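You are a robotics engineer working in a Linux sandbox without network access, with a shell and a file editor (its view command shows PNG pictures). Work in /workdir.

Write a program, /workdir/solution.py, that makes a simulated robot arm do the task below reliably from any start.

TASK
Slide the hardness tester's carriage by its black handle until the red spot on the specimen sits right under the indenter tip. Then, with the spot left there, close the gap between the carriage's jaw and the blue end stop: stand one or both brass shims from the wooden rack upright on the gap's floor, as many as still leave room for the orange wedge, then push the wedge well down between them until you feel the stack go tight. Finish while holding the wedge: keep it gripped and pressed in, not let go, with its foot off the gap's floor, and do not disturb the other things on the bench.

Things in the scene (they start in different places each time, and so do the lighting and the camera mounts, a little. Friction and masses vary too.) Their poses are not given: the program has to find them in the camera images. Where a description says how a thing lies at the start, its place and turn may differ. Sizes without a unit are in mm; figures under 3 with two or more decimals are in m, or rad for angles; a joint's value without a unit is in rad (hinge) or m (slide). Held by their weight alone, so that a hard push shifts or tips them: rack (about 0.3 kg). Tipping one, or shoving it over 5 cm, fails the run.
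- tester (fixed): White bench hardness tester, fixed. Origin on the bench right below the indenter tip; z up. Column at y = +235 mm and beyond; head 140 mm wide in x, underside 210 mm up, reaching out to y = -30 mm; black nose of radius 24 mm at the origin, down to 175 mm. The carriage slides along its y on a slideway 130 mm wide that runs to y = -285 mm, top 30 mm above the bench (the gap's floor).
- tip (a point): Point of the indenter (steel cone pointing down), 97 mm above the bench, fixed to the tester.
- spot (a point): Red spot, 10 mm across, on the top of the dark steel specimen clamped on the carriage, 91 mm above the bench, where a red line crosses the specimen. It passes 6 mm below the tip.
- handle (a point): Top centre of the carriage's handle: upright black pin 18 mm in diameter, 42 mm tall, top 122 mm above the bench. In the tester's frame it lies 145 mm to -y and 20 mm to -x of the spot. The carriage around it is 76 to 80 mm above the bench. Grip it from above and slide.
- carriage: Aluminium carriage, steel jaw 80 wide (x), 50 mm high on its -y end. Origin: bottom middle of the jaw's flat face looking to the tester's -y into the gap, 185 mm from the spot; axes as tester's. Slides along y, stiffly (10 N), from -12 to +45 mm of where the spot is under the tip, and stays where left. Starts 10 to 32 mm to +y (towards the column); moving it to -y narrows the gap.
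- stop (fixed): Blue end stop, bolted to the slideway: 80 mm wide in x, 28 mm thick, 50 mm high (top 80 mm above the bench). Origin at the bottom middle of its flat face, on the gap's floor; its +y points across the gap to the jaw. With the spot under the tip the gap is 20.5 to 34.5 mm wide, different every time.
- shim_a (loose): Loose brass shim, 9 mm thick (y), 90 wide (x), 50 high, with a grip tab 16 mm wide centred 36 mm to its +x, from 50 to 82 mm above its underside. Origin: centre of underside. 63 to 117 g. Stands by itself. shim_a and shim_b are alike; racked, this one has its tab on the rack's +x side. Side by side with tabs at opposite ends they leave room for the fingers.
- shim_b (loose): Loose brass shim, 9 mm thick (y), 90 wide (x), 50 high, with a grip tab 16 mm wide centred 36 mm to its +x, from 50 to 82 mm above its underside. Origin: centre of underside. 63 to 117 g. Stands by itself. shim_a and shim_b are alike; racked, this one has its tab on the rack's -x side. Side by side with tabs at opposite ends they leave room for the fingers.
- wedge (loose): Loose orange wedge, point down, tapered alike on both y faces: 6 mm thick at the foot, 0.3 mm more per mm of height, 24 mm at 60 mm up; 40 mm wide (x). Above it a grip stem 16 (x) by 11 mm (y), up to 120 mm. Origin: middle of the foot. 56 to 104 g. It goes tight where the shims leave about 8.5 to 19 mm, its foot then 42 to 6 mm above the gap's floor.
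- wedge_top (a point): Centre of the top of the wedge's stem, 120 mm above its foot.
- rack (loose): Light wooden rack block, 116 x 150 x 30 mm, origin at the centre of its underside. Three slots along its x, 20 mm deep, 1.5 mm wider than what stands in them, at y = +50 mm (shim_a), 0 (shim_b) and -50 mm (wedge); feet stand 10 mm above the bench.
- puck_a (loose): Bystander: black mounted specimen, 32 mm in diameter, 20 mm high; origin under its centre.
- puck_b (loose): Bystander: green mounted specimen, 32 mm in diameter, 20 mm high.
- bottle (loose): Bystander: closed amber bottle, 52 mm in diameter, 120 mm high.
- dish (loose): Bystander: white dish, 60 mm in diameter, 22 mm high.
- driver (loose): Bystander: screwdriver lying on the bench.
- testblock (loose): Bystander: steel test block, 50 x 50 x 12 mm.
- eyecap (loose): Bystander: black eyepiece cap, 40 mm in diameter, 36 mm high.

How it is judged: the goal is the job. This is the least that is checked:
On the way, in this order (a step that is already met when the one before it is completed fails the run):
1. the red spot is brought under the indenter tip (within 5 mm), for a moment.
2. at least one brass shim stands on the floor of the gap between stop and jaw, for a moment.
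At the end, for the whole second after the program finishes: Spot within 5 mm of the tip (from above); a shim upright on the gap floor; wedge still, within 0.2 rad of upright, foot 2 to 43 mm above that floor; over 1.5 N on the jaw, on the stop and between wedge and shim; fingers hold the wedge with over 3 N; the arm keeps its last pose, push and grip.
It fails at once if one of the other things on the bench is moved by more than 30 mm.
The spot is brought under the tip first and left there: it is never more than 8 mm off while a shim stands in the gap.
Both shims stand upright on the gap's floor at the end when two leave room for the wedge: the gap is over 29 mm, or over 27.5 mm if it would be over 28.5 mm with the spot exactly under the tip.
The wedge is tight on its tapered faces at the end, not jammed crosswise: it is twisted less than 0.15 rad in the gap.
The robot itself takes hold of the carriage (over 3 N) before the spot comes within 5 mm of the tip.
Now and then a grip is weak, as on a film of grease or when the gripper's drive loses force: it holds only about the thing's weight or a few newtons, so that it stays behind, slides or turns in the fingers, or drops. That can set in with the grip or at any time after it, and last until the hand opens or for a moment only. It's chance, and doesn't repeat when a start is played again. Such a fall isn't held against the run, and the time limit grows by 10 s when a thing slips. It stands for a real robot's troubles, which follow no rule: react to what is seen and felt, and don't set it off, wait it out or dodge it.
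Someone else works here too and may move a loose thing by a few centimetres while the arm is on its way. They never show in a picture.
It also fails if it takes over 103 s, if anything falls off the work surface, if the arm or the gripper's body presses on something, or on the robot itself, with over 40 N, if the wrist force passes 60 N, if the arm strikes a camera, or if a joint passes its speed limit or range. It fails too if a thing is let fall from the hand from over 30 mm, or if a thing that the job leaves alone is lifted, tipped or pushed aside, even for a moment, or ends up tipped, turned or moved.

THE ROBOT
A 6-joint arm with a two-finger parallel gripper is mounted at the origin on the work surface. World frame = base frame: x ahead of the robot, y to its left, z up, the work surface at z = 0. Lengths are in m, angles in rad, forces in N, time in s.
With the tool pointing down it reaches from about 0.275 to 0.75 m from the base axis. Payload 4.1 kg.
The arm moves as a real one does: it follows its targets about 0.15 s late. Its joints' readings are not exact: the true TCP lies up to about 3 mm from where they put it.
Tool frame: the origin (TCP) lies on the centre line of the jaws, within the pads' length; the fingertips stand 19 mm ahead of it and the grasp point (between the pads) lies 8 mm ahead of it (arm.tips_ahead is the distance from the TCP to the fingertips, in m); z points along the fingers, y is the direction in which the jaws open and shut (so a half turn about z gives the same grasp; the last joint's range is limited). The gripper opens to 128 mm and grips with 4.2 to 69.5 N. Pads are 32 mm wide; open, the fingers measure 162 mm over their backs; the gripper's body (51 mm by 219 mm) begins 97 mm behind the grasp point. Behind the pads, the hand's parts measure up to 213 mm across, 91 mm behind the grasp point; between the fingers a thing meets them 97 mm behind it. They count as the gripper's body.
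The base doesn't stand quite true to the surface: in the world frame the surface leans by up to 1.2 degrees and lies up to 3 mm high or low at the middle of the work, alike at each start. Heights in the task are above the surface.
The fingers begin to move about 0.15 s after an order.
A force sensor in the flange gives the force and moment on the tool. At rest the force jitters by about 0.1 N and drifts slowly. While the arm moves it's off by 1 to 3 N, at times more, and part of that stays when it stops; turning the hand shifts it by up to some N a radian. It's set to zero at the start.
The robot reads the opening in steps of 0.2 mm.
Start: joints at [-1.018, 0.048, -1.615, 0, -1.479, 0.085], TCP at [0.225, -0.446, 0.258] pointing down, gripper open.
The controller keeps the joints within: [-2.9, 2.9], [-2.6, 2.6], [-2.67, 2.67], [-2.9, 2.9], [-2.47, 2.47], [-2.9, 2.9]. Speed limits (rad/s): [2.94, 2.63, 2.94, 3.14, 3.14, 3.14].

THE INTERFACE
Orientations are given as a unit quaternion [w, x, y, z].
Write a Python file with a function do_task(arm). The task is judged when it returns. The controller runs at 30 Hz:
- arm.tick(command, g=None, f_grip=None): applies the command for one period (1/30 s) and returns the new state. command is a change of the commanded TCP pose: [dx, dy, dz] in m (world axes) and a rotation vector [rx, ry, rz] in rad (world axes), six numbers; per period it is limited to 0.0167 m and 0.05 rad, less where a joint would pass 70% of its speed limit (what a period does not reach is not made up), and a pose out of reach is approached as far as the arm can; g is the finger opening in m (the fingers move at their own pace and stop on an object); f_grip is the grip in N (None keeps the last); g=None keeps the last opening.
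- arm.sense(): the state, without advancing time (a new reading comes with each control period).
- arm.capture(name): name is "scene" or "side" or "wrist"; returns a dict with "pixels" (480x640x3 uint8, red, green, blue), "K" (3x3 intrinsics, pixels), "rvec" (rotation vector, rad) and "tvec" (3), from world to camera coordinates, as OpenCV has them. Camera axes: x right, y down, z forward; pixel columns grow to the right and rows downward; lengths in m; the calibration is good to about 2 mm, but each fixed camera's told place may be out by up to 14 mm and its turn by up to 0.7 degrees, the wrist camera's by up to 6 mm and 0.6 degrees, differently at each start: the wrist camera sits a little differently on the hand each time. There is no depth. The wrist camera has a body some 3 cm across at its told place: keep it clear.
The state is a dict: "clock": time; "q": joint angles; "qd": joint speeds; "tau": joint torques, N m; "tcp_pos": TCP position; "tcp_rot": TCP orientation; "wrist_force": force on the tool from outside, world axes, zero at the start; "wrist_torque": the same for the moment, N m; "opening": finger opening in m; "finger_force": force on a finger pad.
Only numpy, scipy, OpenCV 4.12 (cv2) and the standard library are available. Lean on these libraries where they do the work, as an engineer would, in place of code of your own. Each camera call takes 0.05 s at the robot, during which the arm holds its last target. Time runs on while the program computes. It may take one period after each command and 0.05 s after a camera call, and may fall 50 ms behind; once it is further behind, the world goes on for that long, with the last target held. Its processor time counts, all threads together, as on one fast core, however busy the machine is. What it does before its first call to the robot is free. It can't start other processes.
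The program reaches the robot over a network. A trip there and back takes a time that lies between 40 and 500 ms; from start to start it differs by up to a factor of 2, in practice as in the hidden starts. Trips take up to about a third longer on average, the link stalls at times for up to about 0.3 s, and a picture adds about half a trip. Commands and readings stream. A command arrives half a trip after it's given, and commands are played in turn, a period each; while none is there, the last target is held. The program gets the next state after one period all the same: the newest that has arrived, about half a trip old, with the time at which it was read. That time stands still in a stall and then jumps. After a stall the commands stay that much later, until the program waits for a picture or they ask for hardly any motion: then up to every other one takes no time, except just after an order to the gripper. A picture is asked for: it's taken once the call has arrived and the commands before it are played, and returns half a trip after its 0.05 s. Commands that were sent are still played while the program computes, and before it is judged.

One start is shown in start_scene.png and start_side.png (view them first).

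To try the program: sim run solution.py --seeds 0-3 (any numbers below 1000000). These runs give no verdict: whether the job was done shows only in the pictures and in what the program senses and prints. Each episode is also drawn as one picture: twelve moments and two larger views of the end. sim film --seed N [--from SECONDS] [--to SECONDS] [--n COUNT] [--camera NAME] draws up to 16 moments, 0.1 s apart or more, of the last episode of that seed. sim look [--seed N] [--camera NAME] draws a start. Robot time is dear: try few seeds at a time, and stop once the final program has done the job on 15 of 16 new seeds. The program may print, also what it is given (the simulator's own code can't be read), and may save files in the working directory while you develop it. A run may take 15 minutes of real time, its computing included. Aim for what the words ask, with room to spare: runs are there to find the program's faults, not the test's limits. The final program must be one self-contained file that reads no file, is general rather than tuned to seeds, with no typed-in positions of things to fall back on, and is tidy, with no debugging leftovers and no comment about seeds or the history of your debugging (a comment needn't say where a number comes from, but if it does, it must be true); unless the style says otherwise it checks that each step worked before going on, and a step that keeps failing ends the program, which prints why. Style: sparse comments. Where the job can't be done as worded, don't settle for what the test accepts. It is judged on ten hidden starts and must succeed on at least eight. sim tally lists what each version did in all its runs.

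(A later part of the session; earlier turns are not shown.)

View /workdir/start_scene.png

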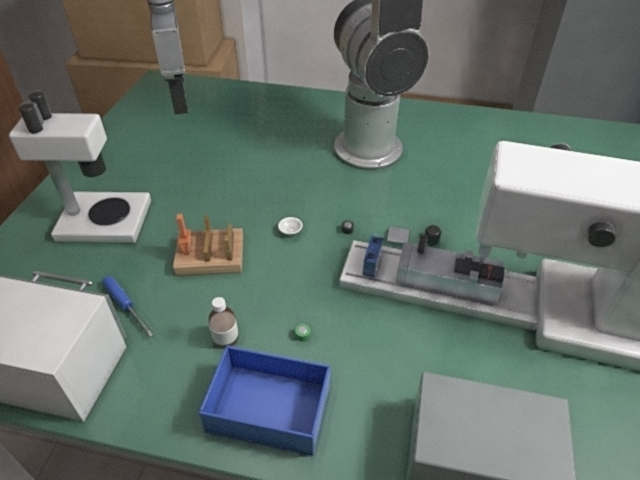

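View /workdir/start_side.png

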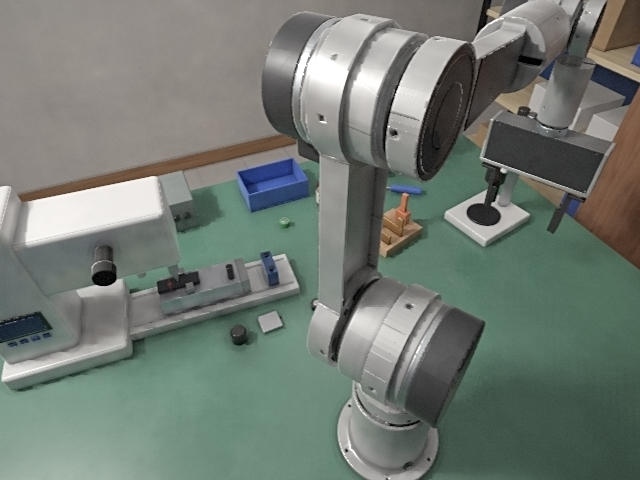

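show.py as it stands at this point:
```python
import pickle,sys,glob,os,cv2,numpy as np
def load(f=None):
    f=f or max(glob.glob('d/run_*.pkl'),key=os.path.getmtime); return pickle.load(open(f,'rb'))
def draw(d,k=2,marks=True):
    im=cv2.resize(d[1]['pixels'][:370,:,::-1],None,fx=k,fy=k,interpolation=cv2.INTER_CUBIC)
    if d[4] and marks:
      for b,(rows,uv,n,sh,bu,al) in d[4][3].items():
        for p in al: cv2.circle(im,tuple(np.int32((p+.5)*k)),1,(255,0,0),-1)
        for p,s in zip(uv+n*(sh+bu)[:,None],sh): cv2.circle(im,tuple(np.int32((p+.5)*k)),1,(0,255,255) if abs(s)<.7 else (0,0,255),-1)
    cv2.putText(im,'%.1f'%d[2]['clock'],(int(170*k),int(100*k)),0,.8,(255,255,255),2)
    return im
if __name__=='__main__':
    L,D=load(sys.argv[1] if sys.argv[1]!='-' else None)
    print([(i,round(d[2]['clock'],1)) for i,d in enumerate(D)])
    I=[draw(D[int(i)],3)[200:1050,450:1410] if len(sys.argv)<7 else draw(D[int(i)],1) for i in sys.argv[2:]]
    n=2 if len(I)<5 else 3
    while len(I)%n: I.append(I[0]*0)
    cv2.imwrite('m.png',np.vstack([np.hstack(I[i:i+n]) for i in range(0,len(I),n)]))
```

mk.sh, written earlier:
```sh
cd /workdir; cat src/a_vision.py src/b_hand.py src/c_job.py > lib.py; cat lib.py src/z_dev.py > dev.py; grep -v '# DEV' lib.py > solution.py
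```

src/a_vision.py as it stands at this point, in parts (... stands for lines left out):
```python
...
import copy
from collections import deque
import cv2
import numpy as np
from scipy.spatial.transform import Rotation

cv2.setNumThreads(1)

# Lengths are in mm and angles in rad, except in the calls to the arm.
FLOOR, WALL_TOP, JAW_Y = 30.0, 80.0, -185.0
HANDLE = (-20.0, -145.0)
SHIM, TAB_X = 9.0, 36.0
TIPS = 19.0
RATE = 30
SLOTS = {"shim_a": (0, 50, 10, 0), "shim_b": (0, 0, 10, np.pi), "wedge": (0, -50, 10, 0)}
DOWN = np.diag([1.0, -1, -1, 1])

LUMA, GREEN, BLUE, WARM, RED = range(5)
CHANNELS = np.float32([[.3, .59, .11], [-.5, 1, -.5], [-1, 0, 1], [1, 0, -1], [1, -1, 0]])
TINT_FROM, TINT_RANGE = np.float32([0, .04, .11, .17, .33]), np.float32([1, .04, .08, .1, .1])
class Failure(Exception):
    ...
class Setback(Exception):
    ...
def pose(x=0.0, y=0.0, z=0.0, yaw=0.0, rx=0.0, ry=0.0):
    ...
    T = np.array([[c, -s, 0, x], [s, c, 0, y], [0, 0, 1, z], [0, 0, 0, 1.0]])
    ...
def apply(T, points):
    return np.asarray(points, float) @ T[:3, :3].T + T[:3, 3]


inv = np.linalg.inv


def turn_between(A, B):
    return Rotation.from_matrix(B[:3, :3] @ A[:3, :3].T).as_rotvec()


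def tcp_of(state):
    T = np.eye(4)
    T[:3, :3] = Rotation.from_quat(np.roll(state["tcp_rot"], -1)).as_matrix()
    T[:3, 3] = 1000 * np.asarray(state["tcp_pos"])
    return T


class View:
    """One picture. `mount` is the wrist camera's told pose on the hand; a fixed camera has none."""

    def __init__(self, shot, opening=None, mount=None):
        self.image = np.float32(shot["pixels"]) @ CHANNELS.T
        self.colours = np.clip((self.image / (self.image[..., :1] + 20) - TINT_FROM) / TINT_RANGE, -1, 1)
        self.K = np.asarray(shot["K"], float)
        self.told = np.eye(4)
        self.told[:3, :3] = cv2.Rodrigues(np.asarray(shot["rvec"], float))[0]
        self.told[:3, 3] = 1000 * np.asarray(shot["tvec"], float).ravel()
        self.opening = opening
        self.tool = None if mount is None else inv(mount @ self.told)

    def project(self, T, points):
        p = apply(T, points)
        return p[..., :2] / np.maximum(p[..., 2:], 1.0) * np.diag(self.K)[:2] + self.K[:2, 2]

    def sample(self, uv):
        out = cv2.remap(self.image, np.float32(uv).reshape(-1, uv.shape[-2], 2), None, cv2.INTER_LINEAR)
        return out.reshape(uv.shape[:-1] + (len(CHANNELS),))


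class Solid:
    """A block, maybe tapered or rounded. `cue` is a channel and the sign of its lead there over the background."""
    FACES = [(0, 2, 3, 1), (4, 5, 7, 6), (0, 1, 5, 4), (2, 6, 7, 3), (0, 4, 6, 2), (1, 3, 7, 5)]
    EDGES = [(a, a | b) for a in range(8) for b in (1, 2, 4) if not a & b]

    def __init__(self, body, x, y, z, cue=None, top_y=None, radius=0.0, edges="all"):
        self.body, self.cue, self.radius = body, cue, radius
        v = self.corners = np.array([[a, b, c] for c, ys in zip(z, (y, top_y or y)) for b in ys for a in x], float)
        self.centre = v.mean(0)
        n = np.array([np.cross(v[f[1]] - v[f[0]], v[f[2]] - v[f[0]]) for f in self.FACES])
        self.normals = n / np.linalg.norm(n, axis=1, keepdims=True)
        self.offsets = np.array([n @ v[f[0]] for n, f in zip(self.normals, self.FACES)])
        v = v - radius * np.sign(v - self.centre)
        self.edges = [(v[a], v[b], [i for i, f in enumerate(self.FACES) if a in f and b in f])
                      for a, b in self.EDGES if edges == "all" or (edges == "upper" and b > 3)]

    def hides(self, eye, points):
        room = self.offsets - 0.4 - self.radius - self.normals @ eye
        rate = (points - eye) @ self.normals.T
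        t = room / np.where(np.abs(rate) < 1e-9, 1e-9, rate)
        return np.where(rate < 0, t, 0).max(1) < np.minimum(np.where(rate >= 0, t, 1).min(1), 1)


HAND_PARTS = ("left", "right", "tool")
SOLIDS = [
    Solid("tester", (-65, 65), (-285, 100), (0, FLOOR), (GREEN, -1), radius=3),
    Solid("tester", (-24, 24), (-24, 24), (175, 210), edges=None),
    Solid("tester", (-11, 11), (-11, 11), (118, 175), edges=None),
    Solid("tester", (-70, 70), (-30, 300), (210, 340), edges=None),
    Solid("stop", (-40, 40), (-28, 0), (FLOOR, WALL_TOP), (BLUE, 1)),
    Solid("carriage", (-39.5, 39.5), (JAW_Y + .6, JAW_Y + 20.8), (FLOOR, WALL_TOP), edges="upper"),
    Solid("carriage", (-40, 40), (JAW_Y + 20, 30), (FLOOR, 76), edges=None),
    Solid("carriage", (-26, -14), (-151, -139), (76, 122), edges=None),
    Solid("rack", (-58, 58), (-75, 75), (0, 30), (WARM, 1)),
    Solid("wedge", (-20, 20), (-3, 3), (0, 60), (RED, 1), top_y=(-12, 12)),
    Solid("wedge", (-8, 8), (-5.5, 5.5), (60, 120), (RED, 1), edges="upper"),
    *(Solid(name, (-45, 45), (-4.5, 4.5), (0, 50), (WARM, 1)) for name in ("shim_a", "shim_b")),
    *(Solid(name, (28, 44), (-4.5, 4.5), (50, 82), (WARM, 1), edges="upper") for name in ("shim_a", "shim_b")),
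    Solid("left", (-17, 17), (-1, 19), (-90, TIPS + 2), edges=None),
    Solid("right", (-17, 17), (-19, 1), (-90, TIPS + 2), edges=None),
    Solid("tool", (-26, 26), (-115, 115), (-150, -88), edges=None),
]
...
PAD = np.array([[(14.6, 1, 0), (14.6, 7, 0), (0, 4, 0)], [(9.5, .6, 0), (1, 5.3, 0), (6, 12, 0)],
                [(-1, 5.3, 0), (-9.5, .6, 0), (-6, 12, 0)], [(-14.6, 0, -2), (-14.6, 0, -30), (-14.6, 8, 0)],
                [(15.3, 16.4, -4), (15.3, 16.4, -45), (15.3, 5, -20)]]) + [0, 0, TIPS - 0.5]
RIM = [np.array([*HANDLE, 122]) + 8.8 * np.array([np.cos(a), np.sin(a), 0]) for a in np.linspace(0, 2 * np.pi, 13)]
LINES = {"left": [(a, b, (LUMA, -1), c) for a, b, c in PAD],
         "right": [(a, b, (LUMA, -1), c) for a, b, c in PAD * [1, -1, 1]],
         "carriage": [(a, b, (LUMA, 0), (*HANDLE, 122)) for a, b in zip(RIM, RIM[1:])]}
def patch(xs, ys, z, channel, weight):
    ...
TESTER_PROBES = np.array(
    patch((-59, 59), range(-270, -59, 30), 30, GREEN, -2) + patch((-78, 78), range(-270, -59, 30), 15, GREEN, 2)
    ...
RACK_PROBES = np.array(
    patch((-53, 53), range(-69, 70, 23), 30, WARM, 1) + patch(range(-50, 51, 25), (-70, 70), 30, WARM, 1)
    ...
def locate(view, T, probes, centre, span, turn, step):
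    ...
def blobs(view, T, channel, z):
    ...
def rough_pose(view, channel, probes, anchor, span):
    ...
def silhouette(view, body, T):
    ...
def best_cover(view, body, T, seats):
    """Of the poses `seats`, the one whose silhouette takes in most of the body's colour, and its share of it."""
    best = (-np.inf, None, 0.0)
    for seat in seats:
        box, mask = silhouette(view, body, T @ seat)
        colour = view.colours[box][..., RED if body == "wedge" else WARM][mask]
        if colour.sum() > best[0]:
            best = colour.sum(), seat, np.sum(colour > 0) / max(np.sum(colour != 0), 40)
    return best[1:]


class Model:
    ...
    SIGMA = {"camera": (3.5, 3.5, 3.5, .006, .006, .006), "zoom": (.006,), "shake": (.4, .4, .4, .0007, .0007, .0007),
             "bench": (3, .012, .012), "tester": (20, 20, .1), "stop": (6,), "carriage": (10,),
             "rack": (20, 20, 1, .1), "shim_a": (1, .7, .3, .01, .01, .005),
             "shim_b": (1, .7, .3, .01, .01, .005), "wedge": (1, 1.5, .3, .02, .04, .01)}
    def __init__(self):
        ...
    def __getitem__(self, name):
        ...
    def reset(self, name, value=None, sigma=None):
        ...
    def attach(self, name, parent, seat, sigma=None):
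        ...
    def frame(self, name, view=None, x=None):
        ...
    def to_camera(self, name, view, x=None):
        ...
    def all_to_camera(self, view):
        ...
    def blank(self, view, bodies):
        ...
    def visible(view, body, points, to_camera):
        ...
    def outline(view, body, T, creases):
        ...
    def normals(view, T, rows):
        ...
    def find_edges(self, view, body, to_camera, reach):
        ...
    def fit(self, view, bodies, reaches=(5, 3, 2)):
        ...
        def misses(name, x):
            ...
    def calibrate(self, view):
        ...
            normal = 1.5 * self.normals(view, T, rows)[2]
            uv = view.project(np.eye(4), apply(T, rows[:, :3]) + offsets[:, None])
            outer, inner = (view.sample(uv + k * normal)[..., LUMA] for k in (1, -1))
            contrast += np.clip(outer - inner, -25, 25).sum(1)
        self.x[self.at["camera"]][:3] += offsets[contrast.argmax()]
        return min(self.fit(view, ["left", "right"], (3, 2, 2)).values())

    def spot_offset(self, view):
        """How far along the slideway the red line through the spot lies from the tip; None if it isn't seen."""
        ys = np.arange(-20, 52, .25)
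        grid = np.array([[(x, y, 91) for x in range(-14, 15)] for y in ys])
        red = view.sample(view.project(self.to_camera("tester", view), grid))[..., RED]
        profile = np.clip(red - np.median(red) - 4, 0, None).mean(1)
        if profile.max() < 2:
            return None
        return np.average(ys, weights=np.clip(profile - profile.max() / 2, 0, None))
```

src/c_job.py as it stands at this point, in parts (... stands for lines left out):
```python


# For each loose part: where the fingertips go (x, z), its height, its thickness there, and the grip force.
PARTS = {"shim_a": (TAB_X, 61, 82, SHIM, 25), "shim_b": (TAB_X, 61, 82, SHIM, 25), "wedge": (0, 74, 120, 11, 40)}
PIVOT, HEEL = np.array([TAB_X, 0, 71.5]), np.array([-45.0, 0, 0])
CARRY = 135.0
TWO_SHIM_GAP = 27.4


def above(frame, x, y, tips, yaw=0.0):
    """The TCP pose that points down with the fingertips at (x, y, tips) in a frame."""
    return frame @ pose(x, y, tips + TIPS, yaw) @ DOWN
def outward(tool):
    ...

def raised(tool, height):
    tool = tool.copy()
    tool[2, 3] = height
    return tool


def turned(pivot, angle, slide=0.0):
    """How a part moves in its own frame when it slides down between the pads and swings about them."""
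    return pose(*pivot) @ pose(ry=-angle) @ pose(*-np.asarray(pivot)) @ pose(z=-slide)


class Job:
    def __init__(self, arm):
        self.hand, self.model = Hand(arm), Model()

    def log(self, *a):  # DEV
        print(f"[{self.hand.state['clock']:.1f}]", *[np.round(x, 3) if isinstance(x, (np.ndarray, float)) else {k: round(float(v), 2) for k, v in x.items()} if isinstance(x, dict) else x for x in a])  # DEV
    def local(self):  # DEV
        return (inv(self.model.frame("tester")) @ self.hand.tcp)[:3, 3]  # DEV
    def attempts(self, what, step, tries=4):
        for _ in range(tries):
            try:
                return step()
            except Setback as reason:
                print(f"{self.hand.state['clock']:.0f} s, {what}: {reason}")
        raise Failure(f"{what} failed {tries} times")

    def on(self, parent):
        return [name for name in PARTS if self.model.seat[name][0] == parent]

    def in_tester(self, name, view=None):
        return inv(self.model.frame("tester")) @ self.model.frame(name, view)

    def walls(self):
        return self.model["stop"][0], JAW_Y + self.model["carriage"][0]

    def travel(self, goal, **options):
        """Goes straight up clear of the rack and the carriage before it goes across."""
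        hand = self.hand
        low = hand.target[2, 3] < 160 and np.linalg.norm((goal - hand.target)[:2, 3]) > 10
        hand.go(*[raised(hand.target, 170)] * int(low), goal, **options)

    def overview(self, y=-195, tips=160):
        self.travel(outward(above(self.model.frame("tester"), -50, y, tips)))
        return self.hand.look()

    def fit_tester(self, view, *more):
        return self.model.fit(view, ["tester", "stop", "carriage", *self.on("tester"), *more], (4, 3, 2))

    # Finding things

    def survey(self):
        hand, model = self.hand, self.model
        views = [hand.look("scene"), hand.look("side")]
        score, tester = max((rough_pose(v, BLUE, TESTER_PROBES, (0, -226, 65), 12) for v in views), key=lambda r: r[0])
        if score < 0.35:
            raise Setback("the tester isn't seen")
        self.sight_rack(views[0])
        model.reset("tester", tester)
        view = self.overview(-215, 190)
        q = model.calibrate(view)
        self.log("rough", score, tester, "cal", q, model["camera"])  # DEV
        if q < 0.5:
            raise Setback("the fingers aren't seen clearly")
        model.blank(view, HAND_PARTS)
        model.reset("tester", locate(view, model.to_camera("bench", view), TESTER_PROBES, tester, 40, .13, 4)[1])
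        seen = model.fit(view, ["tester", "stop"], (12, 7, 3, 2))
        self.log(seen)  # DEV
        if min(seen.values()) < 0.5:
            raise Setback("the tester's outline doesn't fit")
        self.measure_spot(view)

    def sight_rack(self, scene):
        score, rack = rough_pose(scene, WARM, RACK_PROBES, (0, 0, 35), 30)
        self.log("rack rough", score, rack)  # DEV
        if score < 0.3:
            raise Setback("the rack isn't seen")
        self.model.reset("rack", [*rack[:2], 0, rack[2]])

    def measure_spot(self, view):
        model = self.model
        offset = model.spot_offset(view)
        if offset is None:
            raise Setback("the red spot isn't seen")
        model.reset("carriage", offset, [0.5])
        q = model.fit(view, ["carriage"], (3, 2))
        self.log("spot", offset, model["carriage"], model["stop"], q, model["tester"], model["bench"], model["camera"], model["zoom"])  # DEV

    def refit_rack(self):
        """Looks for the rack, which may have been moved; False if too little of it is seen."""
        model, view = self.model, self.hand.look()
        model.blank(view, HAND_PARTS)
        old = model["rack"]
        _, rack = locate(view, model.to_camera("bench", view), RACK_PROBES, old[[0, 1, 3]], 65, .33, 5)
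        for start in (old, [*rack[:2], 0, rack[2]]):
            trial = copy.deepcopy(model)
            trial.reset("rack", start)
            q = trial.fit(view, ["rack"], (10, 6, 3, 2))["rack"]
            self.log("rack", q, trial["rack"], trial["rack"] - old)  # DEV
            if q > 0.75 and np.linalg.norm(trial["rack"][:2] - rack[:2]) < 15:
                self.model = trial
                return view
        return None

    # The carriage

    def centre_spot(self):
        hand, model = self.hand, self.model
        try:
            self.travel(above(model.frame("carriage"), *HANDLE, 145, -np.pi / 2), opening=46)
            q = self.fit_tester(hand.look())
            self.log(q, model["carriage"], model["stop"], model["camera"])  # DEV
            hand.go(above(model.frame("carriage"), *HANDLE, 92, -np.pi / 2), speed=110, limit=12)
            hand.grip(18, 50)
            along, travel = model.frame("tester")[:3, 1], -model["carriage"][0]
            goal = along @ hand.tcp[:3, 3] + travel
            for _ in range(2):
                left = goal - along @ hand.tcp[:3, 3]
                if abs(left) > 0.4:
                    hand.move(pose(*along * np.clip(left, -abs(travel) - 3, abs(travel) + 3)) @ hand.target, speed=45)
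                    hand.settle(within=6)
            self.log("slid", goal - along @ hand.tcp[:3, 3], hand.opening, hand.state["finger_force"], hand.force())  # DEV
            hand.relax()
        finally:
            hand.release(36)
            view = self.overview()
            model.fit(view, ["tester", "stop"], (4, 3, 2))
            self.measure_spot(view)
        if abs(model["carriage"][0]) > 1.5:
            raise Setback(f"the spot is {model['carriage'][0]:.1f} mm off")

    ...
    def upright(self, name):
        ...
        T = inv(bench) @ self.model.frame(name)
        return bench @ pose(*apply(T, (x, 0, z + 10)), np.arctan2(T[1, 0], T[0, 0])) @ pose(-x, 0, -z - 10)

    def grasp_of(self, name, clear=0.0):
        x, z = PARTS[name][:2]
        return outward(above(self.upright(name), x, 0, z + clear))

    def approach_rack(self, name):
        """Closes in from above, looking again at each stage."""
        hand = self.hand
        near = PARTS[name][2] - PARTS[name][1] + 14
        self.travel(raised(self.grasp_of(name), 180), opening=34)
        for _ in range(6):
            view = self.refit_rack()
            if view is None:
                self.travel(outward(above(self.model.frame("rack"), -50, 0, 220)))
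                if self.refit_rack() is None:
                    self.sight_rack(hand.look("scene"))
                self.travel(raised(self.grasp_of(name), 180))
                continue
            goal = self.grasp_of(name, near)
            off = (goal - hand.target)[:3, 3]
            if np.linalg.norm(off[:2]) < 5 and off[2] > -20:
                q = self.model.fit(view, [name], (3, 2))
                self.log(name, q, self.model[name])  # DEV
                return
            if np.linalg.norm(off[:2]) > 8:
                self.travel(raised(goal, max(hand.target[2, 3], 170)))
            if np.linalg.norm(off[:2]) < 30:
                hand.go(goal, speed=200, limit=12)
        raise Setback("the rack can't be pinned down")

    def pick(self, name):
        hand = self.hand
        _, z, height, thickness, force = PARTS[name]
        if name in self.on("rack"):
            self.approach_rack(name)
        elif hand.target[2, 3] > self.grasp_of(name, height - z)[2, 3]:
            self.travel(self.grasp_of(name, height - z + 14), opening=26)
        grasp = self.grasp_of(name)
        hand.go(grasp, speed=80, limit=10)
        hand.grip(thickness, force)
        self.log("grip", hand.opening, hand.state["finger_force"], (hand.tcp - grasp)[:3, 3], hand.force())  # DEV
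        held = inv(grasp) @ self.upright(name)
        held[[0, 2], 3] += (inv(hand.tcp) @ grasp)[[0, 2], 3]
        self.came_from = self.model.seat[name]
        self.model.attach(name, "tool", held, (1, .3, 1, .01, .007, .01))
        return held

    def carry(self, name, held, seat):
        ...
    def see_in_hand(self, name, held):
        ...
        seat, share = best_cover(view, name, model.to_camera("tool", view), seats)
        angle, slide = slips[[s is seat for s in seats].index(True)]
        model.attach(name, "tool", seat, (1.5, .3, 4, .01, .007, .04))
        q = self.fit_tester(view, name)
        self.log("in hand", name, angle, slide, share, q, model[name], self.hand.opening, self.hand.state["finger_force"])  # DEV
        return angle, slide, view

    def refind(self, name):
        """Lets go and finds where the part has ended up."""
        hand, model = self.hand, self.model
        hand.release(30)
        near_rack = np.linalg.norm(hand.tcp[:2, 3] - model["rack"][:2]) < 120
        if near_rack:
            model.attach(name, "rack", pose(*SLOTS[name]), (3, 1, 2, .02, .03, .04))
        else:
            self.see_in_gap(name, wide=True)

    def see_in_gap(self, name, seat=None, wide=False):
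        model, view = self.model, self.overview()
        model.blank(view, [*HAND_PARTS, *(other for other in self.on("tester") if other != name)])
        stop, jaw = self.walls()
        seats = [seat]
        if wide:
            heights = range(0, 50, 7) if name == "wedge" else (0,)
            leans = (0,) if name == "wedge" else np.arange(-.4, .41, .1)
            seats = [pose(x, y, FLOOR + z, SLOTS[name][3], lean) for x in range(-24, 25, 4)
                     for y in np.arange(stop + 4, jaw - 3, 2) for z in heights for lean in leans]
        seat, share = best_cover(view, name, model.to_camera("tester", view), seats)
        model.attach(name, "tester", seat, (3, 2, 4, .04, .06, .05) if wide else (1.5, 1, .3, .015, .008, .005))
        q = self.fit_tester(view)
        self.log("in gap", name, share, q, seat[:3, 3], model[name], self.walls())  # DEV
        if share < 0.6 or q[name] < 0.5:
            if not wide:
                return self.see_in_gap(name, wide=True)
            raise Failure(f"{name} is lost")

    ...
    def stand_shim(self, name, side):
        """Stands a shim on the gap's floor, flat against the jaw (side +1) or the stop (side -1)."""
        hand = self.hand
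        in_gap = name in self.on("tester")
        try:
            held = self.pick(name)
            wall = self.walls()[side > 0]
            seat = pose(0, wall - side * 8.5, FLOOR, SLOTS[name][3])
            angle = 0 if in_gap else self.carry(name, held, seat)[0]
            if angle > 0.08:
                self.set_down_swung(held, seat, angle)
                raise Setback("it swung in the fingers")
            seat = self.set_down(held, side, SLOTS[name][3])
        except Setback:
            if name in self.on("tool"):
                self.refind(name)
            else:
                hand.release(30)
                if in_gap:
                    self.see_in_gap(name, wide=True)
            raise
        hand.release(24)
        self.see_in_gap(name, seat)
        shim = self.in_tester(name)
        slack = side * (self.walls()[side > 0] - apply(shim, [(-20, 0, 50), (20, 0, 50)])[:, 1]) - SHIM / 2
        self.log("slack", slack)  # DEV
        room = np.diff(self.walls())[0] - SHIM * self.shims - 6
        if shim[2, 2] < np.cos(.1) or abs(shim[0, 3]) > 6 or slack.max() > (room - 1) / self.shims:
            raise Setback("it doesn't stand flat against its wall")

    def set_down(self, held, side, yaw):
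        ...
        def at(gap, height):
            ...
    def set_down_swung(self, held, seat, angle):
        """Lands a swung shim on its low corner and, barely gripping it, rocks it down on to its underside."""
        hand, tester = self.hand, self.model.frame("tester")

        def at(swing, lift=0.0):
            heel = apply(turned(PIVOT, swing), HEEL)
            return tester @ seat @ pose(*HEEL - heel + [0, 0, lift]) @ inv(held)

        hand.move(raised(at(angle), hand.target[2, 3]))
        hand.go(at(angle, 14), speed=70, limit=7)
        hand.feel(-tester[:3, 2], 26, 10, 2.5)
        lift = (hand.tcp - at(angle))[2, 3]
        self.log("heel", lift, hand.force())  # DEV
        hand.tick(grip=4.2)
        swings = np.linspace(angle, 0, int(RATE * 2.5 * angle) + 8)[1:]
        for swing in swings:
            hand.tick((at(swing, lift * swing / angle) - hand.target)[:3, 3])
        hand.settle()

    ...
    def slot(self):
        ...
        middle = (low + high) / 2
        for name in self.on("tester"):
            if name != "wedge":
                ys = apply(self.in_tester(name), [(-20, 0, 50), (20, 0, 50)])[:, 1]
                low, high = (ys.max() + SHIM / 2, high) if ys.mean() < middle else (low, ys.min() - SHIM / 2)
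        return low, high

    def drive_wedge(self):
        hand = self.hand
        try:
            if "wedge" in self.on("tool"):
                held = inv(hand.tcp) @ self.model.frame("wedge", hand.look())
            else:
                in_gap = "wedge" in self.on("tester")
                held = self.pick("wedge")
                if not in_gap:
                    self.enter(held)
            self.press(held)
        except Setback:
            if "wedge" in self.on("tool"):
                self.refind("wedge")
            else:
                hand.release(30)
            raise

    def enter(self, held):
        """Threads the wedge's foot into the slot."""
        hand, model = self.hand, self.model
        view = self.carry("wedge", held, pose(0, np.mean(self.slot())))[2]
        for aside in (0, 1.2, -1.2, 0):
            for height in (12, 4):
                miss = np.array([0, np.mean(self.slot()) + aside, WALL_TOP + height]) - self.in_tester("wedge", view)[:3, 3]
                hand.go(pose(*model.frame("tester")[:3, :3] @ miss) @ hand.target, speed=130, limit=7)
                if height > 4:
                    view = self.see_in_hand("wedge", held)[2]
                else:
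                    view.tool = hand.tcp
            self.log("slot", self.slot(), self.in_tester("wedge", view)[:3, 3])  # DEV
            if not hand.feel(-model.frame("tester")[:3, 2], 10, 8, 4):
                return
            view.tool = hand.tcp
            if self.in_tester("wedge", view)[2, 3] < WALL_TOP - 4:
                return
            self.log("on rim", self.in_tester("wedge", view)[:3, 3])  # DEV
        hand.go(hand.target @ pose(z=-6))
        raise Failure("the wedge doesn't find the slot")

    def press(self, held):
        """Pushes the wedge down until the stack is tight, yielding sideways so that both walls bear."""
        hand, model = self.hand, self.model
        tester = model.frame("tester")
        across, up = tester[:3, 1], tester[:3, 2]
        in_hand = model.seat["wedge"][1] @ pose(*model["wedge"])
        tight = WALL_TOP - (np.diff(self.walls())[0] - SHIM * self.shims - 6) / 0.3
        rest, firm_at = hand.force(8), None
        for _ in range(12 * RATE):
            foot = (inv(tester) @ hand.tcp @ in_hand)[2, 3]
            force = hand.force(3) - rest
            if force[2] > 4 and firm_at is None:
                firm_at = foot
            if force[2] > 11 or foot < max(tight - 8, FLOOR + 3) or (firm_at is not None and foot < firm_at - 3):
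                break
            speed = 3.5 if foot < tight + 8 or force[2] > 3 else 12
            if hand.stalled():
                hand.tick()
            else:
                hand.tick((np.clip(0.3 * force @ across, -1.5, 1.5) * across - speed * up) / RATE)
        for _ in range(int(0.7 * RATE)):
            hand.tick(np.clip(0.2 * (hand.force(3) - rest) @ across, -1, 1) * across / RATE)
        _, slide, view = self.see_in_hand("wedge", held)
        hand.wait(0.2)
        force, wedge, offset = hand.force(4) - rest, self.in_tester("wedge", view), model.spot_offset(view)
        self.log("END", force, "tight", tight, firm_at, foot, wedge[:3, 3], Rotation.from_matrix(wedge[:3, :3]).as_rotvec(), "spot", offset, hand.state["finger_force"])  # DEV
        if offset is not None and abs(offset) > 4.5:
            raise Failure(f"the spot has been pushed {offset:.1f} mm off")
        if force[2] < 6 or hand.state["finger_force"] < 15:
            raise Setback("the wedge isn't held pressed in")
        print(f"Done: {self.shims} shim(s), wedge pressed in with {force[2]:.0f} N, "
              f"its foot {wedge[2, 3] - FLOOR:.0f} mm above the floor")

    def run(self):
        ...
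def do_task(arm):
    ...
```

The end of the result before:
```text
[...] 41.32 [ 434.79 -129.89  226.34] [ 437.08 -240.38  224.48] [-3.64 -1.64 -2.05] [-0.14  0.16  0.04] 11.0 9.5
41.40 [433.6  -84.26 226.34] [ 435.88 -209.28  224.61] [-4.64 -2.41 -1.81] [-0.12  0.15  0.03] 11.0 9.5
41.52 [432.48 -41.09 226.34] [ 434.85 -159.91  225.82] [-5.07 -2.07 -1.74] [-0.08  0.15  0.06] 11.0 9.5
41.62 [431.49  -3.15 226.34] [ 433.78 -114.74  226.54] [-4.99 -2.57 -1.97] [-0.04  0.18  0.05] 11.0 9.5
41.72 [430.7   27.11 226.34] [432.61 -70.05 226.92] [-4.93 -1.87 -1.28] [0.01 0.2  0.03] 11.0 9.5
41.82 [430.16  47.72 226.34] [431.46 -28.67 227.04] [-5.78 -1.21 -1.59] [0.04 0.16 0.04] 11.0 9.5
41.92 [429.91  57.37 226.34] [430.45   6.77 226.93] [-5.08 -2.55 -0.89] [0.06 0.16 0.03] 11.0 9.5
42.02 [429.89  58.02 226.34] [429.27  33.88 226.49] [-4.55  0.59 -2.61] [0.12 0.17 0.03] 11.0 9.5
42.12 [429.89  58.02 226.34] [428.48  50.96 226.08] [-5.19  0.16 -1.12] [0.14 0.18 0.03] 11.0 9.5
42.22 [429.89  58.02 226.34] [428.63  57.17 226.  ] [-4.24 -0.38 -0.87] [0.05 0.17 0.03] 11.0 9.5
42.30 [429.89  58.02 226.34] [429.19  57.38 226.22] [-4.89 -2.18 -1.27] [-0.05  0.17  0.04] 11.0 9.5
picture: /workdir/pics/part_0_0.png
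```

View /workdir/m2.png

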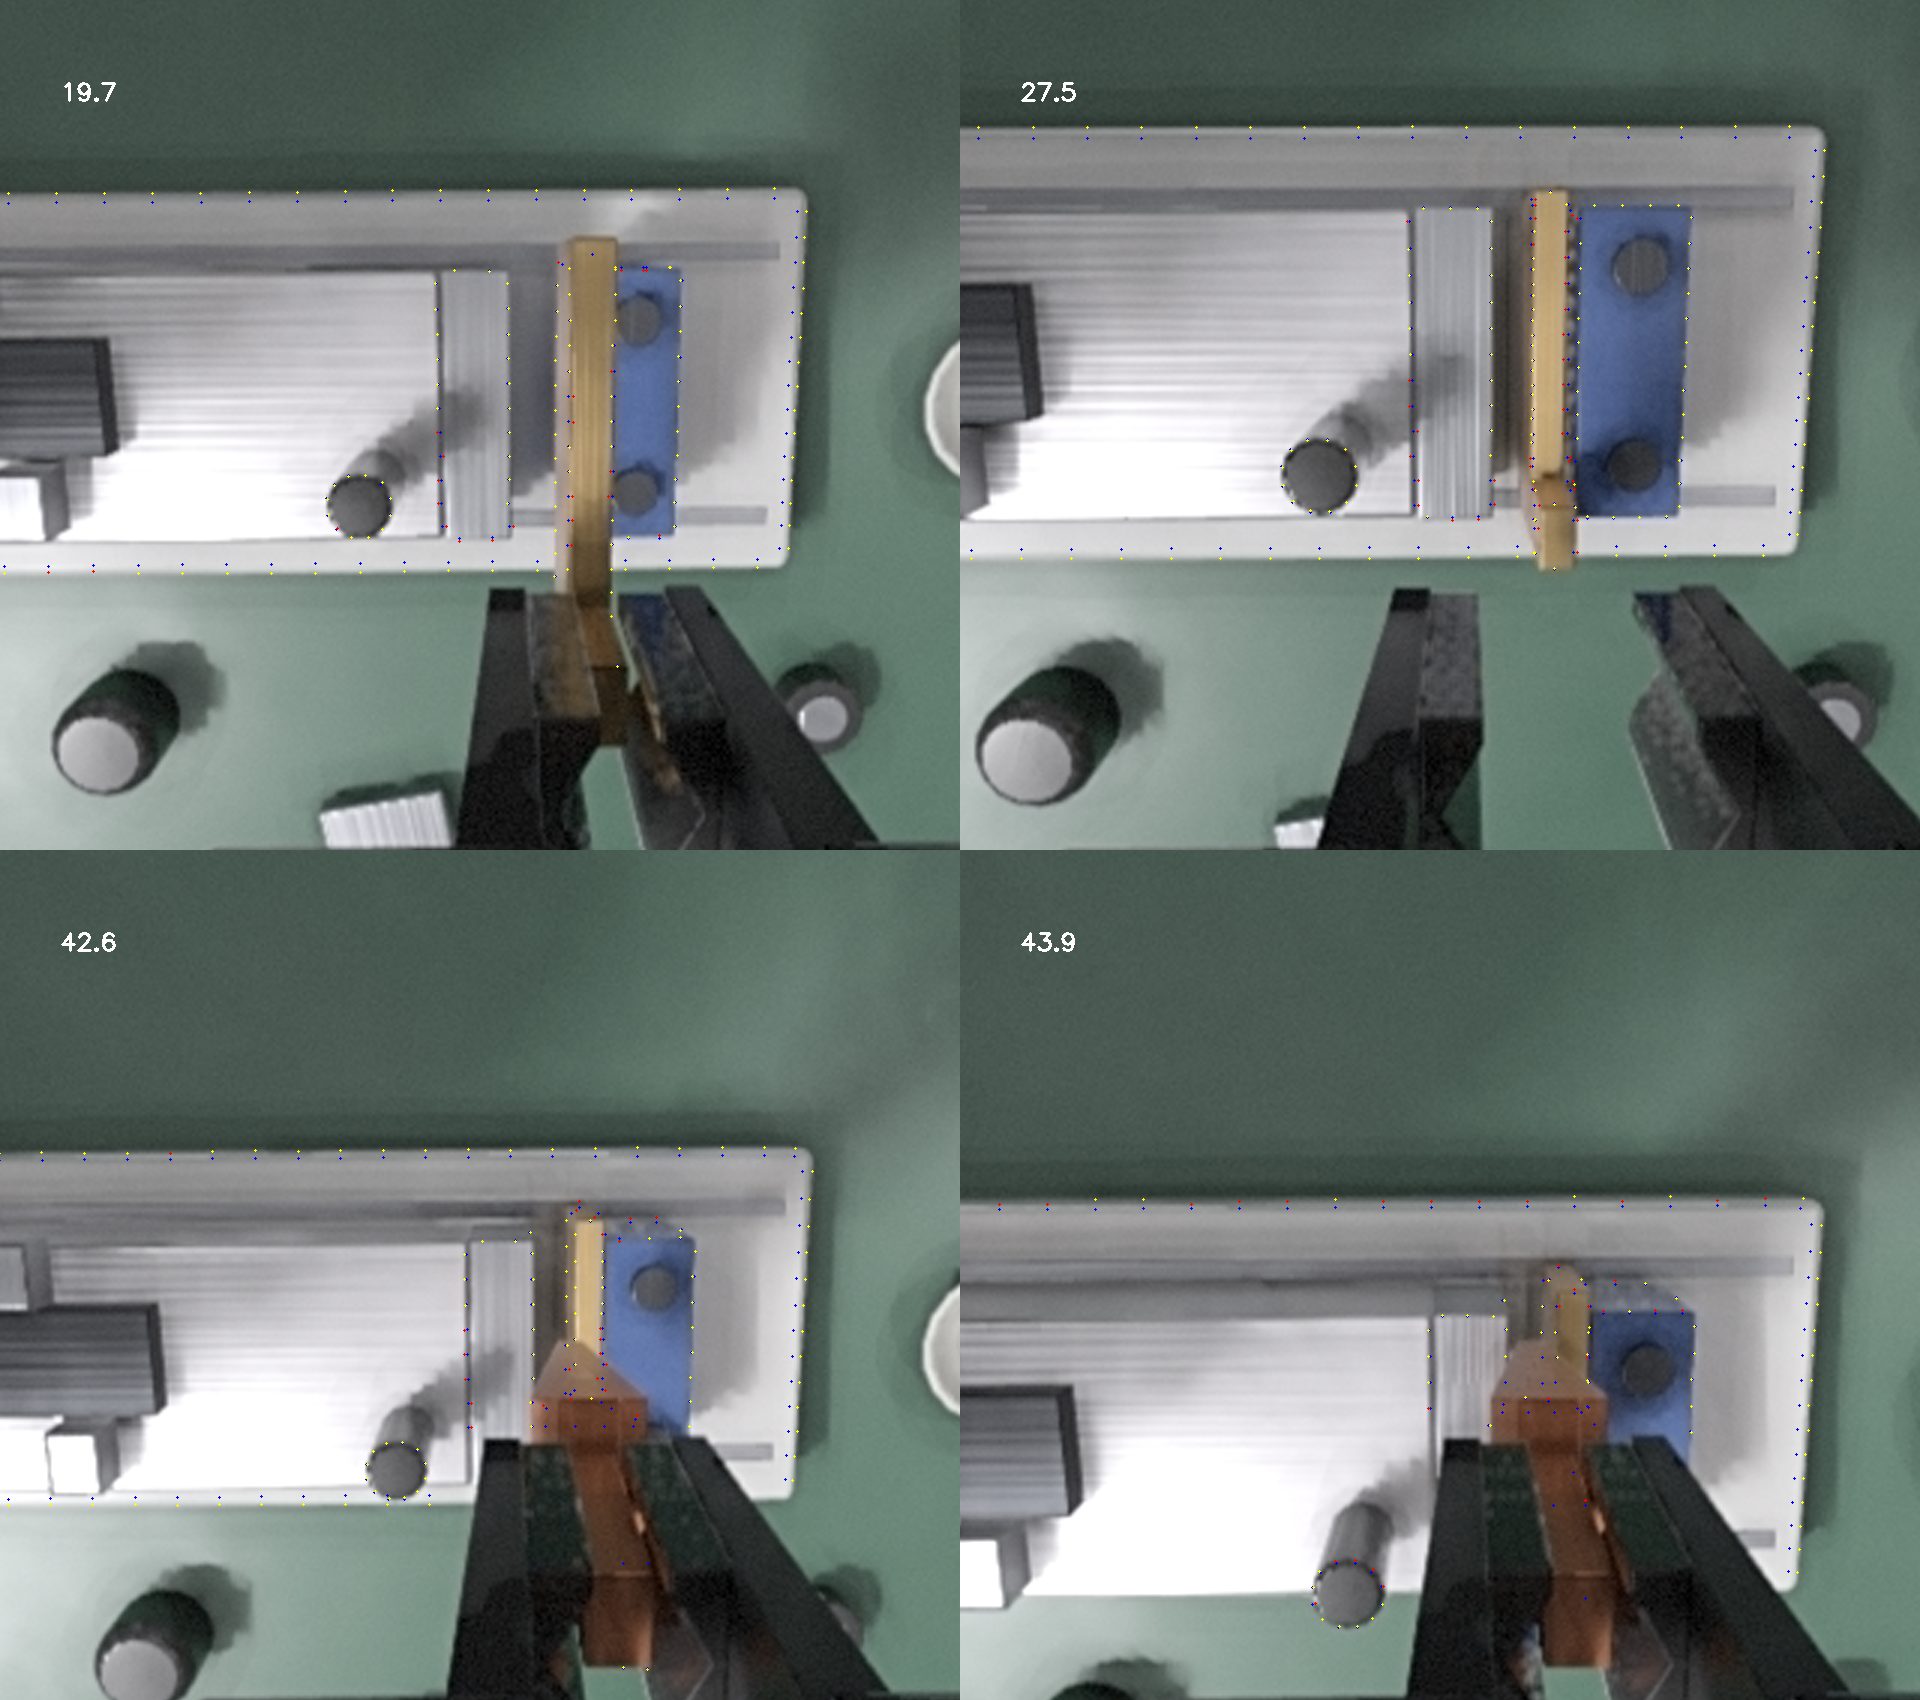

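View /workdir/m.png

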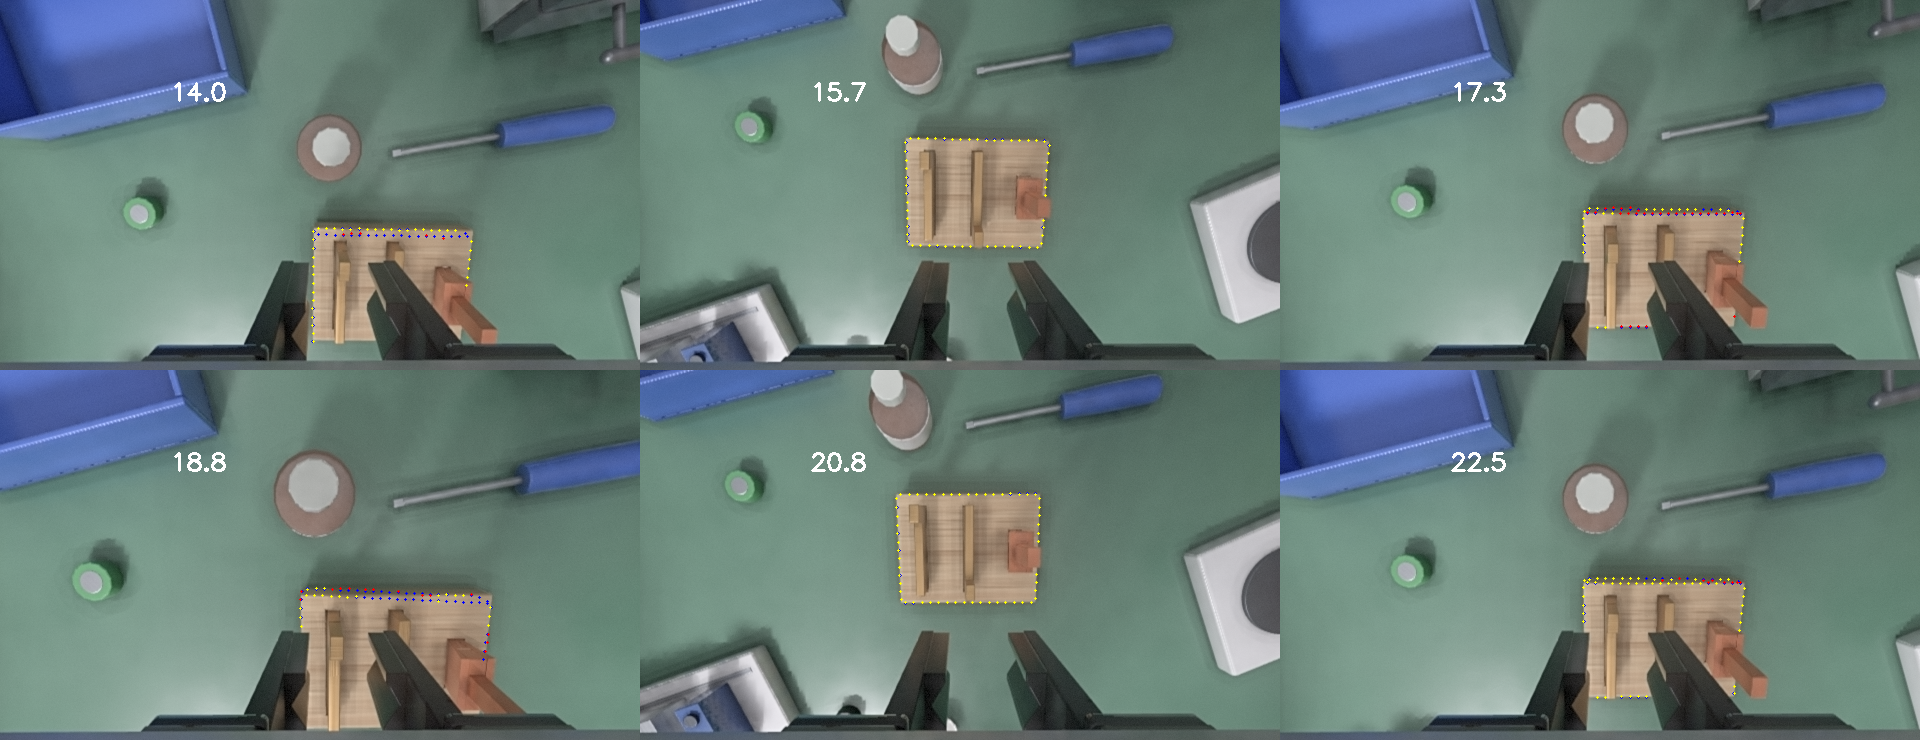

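```bash
cd /workdir; python3 - <<'E'
import re
s=open('src/a_vision.py').read()
s=s.replace('(0, 30), (WARM, 1)),','(0, 30), (WARM, 1), edges="upper"),')
s=s.replace('''[..., RED if body == "wedge" else WARM][mask]
        if colour.sum() > best[0]:
            best = colour.sum(), seat,''','''[..., WARM][mask]
        score = np.maximum(colour, -0.4).sum()
        if score > best[0]:
            best = score, seat,''')
s=s.replace("most of the body's colour, and its share of it","most brass or orange, and the share of it so coloured")
s=s.replace('''    def spot_offset(''','''    def fit_from(self, view, name, parent, seats, sigma):
        """Fits a part from each seat in turn until one fits well, and keeps the best."""
        start, best = (self.x.copy(), self.P.copy()), (-1,)
        for seat in seats:
            self.x, self.P = (a.copy() for a in start)
            self.attach(name, parent, seat, sigma)
            share = self.fit(view, [name], (3, 3, 2))[name]
            if share > best[0] + 0.03:
                best = share, self.x, self.P, self.seat[name]
            if share > 0.72:
                break
        share, self.x, self.P, self.seat[name] = best
        return share

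    def swing(self, view, name, held):
        """By what angle a held shim has swung between the pads, from where its brass ends in the picture."""
        angles = np.arange(-.15, 1.0, .015)
        T = self.to_camera("tool", view) @ held
        ends = np.array([view.project(T @ turned(PIVOT, angle), SHIM_CORNERS) for angle in angles])
        ends = ends[np.arange(len(ends)), ends[..., 1].argmin(1)]
        along = view.project(T, PIVOT) - ends
        along /= np.linalg.norm(along, axis=1, keepdims=True)
        steps = np.arange(1, 7)[:, None]
        inner, outer = (view.sample(ends[:, None] + k * steps * along[:, None])[..., WARM].mean(1) for k in (1, -1))
        return angles[np.argmax(inner - outer - 0.5 * np.maximum(outer, 0))]

    def spot_offset(''')
s=s.replace('''def turn_between''','''def turned(pivot, angle, slide=0.0):
    """How a part moves in its own frame when it slides down between the pads and swings about them."""
    return pose(*pivot) @ pose(ry=-angle) @ pose(*-np.asarray(pivot)) @ pose(z=-slide)


def turn_between''')
s=s.replace("TIPS = 19.0\n","""SHIM_CORNERS = np.array([[-45.0, 0, 0], [45, 0, 0], [-45, 0, 50], [45, 0, 50]])
PIVOT = np.array([TAB_X, 0, 71.5])
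TIPS = 19.0
""")
open('src/a_vision.py','w').write(s)

s=open('src/c_job.py').read()
def cut(a,b,new):
    global s
    i=s.index(a); j=s.index(b,i); s=s[:i]+new+s[j:]
cut("def turned(","class Job","")
s=s.replace("PIVOT, HEEL = np.array([TAB_X, 0, 71.5]), np.array([-45.0, 0, 0])\n","")
cut("    def refit_rack","    # The carriage",'''    def find_rack(self, y):
        """Looks down on the rack from over its middle, where its shiny sides can't be mistaken for its top."""
        hand, model = self.hand, self.model
        for tips in (160, 230, 230):
            self.travel(outward(above(model.frame("rack"), -36, y, tips)), opening=34)
            view = hand.look()
            model.blank(view, HAND_PARTS)
            old=model["rack"]  # DEV
            _, rack = locate(view, model.to_camera("bench", view), RACK_PROBES, model["rack"][[0, 1, 3]], 65, .33, 5)
            model.reset("rack", [*rack[:2], 0, rack[2]])
            share = model.fit(view, ["rack"], (12, 7, 3, 2))["rack"]
            self.log("rack", share, model["rack"], model["rack"] - old)  # DEV
            if share > 0.75:
                return
        self.sight_rack(hand.look("scene"))
        raise Setback("the rack's outline doesn't fit")

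''')
cut("    def approach_rack","    def pick",'''    def approach_rack(self, name):
        """Brings the fingers just over the part, and checks that the rack hasn't been moved meanwhile."""
        hand, model = self.hand, self.model
        for _ in range(3):
            self.find_rack(SLOTS[name][1])
            near = self.grasp_of(name, PARTS[name][2] - PARTS[name][1] + 14)
            far = np.linalg.norm((near - hand.target)[:2, 3]) > 75 or hand.target[2, 3] > 200
            hand.go(*[raised(near, 175)] * int(far), near, speed=300, limit=12)
            model.reset("rack", sigma=(1.5, 1.5, 1, .01))
            seen = model.fit(hand.look(), ["rack", name], (3, 3, 2))
            self.log("near", seen, model["rack"], model[name])  # DEV
            if seen["rack"] > 0.65:
                return
        raise Setback("the rack keeps moving")

''')
s=s.replace("        self.came_from = self.model.seat[name]\n","")
cut("    def carry","    def refind",'''    def carry(self, held, seat):
        """Takes the part up and over its seat in the gap, and returns a picture of it there."""
        hand = self.hand
        goal = self.model.frame("tester") @ raised(seat, CARRY) @ inv(held)
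        hand.move(hand.target @ pose(z=-24), speed=90)
        hand.go(raised(hand.target, goal[2, 3]), goal)
        return hand.look()

    def see_wedge(self, view, held):
        """Finds how the wedge sits between the pads, where it may have slid or turned."""
        model = self.model
        last = model.seat["wedge"][1] @ pose(*model["wedge"])
        seats = [last] + [held @ turned((0, 0, 97), angle, slide)
                          for angle in (0, .12, -.12) for slide in (0, 8, -8, 16, -16, 24, 34)]
        share = model.fit_from(view, "wedge", "tool", seats, (1.5, .3, 3, .01, .007, .04))
        q = self.fit_tester(view)
        self.log("wedge in hand", share, q, (inv(held) @ model.seat["wedge"][1] @ pose(*model["wedge"]))[:3, 3], self.hand.state["finger_force"])  # DEV

''')
s=s.replace('''            heights = range(0, 50, 7) if name == "wedge" else (0,)
''','''            height = self.tight_height() if name == "wedge" else FLOOR
''').replace("pose(x, y, FLOOR + z, SLOTS","pose(x, y, height, SLOTS").replace(" for z in heights","")
s=s.replace("(3, 2, 4, .04, .06, .05) if wide","(3, 2, 3 if name == 'wedge' else .3, .04, .05, .02) if wide")
s=s.replace('''            angle = 0 if in_gap else self.carry(name, held, seat)[0]
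            if angle > 0.08:''','''            angle = 0
            if not in_gap:
                view = self.carry(held, seat)
                angle = self.model.swing(view, name, held)
                self.model.attach(name, "tool", held @ turned(PIVOT, angle))
                q = self.fit_tester(view)
                self.log("swing", angle, q, hand.state["finger_force"])  # DEV
            if angle > 0.08:''')
s=s.replace("heel = apply(turned(PIVOT, swing), HEEL)","heel = SHIM_CORNERS[0]").replace("*HEEL - heel + [0, 0, lift]","*heel - apply(turned(PIVOT, swing), heel) + [0, 0, lift]")
s=s.replace("hand.go(at(angle, 14), speed=70, limit=7)\n        hand.feel(-tester[:3, 2], 26, 10, 2.5)","hand.go(at(angle, 10), speed=70, limit=7)\n        hand.feel(-tester[:3, 2], 22, 7, 2.5)")
s=s.replace("hand.tick(grip=4.2)\n","hand.tick(grip=4.2)\n        hand.wait(0.25)\n")
cut("    def drive_wedge","    def enter",'''    def tight_height(self):
        """How high the wedge's foot is when the stack goes tight."""
        return WALL_TOP - (np.diff(self.walls())[0] - SHIM * self.shims - 6) / 0.3

    def drive_wedge(self):
        in_gap = "wedge" in self.on("tester")
        try:
            held = self.pick("wedge")
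            if not in_gap:
                self.enter(held)
            self.press(held)
        except Setback:
            if "wedge" in self.on("tool"):
                self.refind("wedge")
            else:
                self.hand.release(30)
            raise

''')
s=s.replace('''self.carry("wedge", held, pose(0, np.mean(self.slot())))[2]
''','''self.carry(held, pose(0, np.mean(self.slot())))
        self.see_wedge(view, held)
''')
s=s.replace('''                    view = self.see_in_hand("wedge", held)[2]
''','''                    view = hand.look()
                    self.see_wedge(view, held)
''')
s=s.replace('''        _, slide, view = self.see_in_hand("wedge", held)
''','''        view = hand.look()
        self.see_wedge(view, held)
''')
s=s.replace("tight = WALL_TOP - (np.diff(self.walls())[0] - SHIM * self.shims - 6) / 0.3\n        rest","tight = self.tight_height()\n        rest")
s=s.replace('''            raise Setback("the wedge isn't held pressed in")''','''            hand.relax()
            hand.release(26)
            model.attach("wedge", "tester", raised(wedge, min(wedge[2, 3], tight + 1)))
            raise Setback("the wedge isn't held pressed in")''')
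open('src/c_job.py','w').write(s)
E
sh mk.sh; cat > t3.py <<'E'
from show import *
from lib import *
import time
np.set_printoptions(precision=3,suppress=True,linewidth=200)
def at(D,i):
    m=Model(); m.x,m.P,m.seat=D[i][4][0].copy(),D[i][4][1].copy(),dict(D[i][4][2]); return m
def view(D,i):
    k=[j for j,d in enumerate(D) if d[0]=='wrist'][0]
    return View(D[i][1],D[i][2]['opening']*1000,inv(View(D[k][1]).told@tcp_of(D[k][2])))
if __name__=='__main__':
  for f,I in(('d/run_2235059.pkl',[(7,'shim_b')]),('d/run_2231765.pkl',[(9,'shim_a'),(12,'shim_b')])):
    L,D=load(f)
    for i,n in I:
        held=inv(outward(above(pose(500,0,0,SLOTS[n][3]),36,0,61)))@pose(500,0,0,SLOTS[n][3])
        print(n,at(D,i).swing(view(D,i),n,held))
  L,D=load('d/run_2235059.pkl')
  for i in (11,12,13,15):
    m=at(D,i); held=inv(above(pose(),0,0,74))
    for sl in (0,8,16):
        m=at(D,i);t=time.process_time()
        print(i,sl,m.fit_from(view(D,i),'wedge','tool',[held@pose(z=-sl)],(1.5, .3, 3, .01, .007, .04)),m['wedge'],time.process_time()-t)
  L,D=load('d/run_2235197.pkl')
  for i in (7,8,11):
    m=at(D,6); m.reset("rack", sigma=(1.5, 1.5, 1, .01)); print(m.fit(view(D,i),['rack','shim_a'],(3,3,2)),m['rack'])
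E
python3 t3.py
```

```text
shim_b 0.014999999999999847
shim_a -0.015000000000000124
shim_b 0.014999999999999847
11 0 0.8125 [-1.271  0.1   -0.922  0.001 -0.001  0.009] 0.06140457399999999
11 8 0.6666666666666666 [-2.183 -0.063  1.637 -0.001  0.002  0.036] 0.06069511499999991
11 16 0.3333333333333333 [-0.285 -0.114  1.451 -0.002  0.004 -0.006] 0.06391103800000009
12 0 0.8125 [-0.975  0.055 -0.742  0.    -0.001  0.007] 0.061510697000000114
12 8 0.4444444444444444 [-0.98  -0.076  0.759 -0.002  0.001  0.029] 0.05468639200000003
12 16 0.3333333333333333 [-0.118 -0.119  1.504 -0.002  0.004 -0.009] 0.06266172000000014
13 0 0.9375 [-1.024  0.08  -0.556  0.001 -0.001  0.008] 0.059775077999999926
13 8 1.0 [-1.575 -0.025  1.677 -0.001  0.002 -0.007] 0.06098018999999999
13 16 0.2222222222222222 [-1.058 -0.127  2.17  -0.002  0.003 -0.025] 0.06235585099999996
15 0 0.8461538461538461 [-0.359 -0.061  2.291 -0.001  0.001 -0.022] 0.06091540400000017
15 8 0.2 [-1.62  -0.129  1.908 -0.002  0.003 -0.   ] 0.06067838700000028
15 16 0.11764705882352941 [ 0.41  -0.132  0.313 -0.003  0.004  0.017] 0.06465758200000016
{'rack': np.float64(0.975609756097561), 'shim_a': np.float64(0.6060606060606061)} [ 570.571 -242.337    1.089   -0.224]
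{'rack': np.float64(1.0), 'shim_a': np.float64(0.6363636363636364)} [ 571.076 -242.301    1.572   -0.227]
{'rack': np.float64(0.972972972972973), 'shim_a': np.float64(0.65625)} [ 570.918 -242.392    1.37    -0.227]
```

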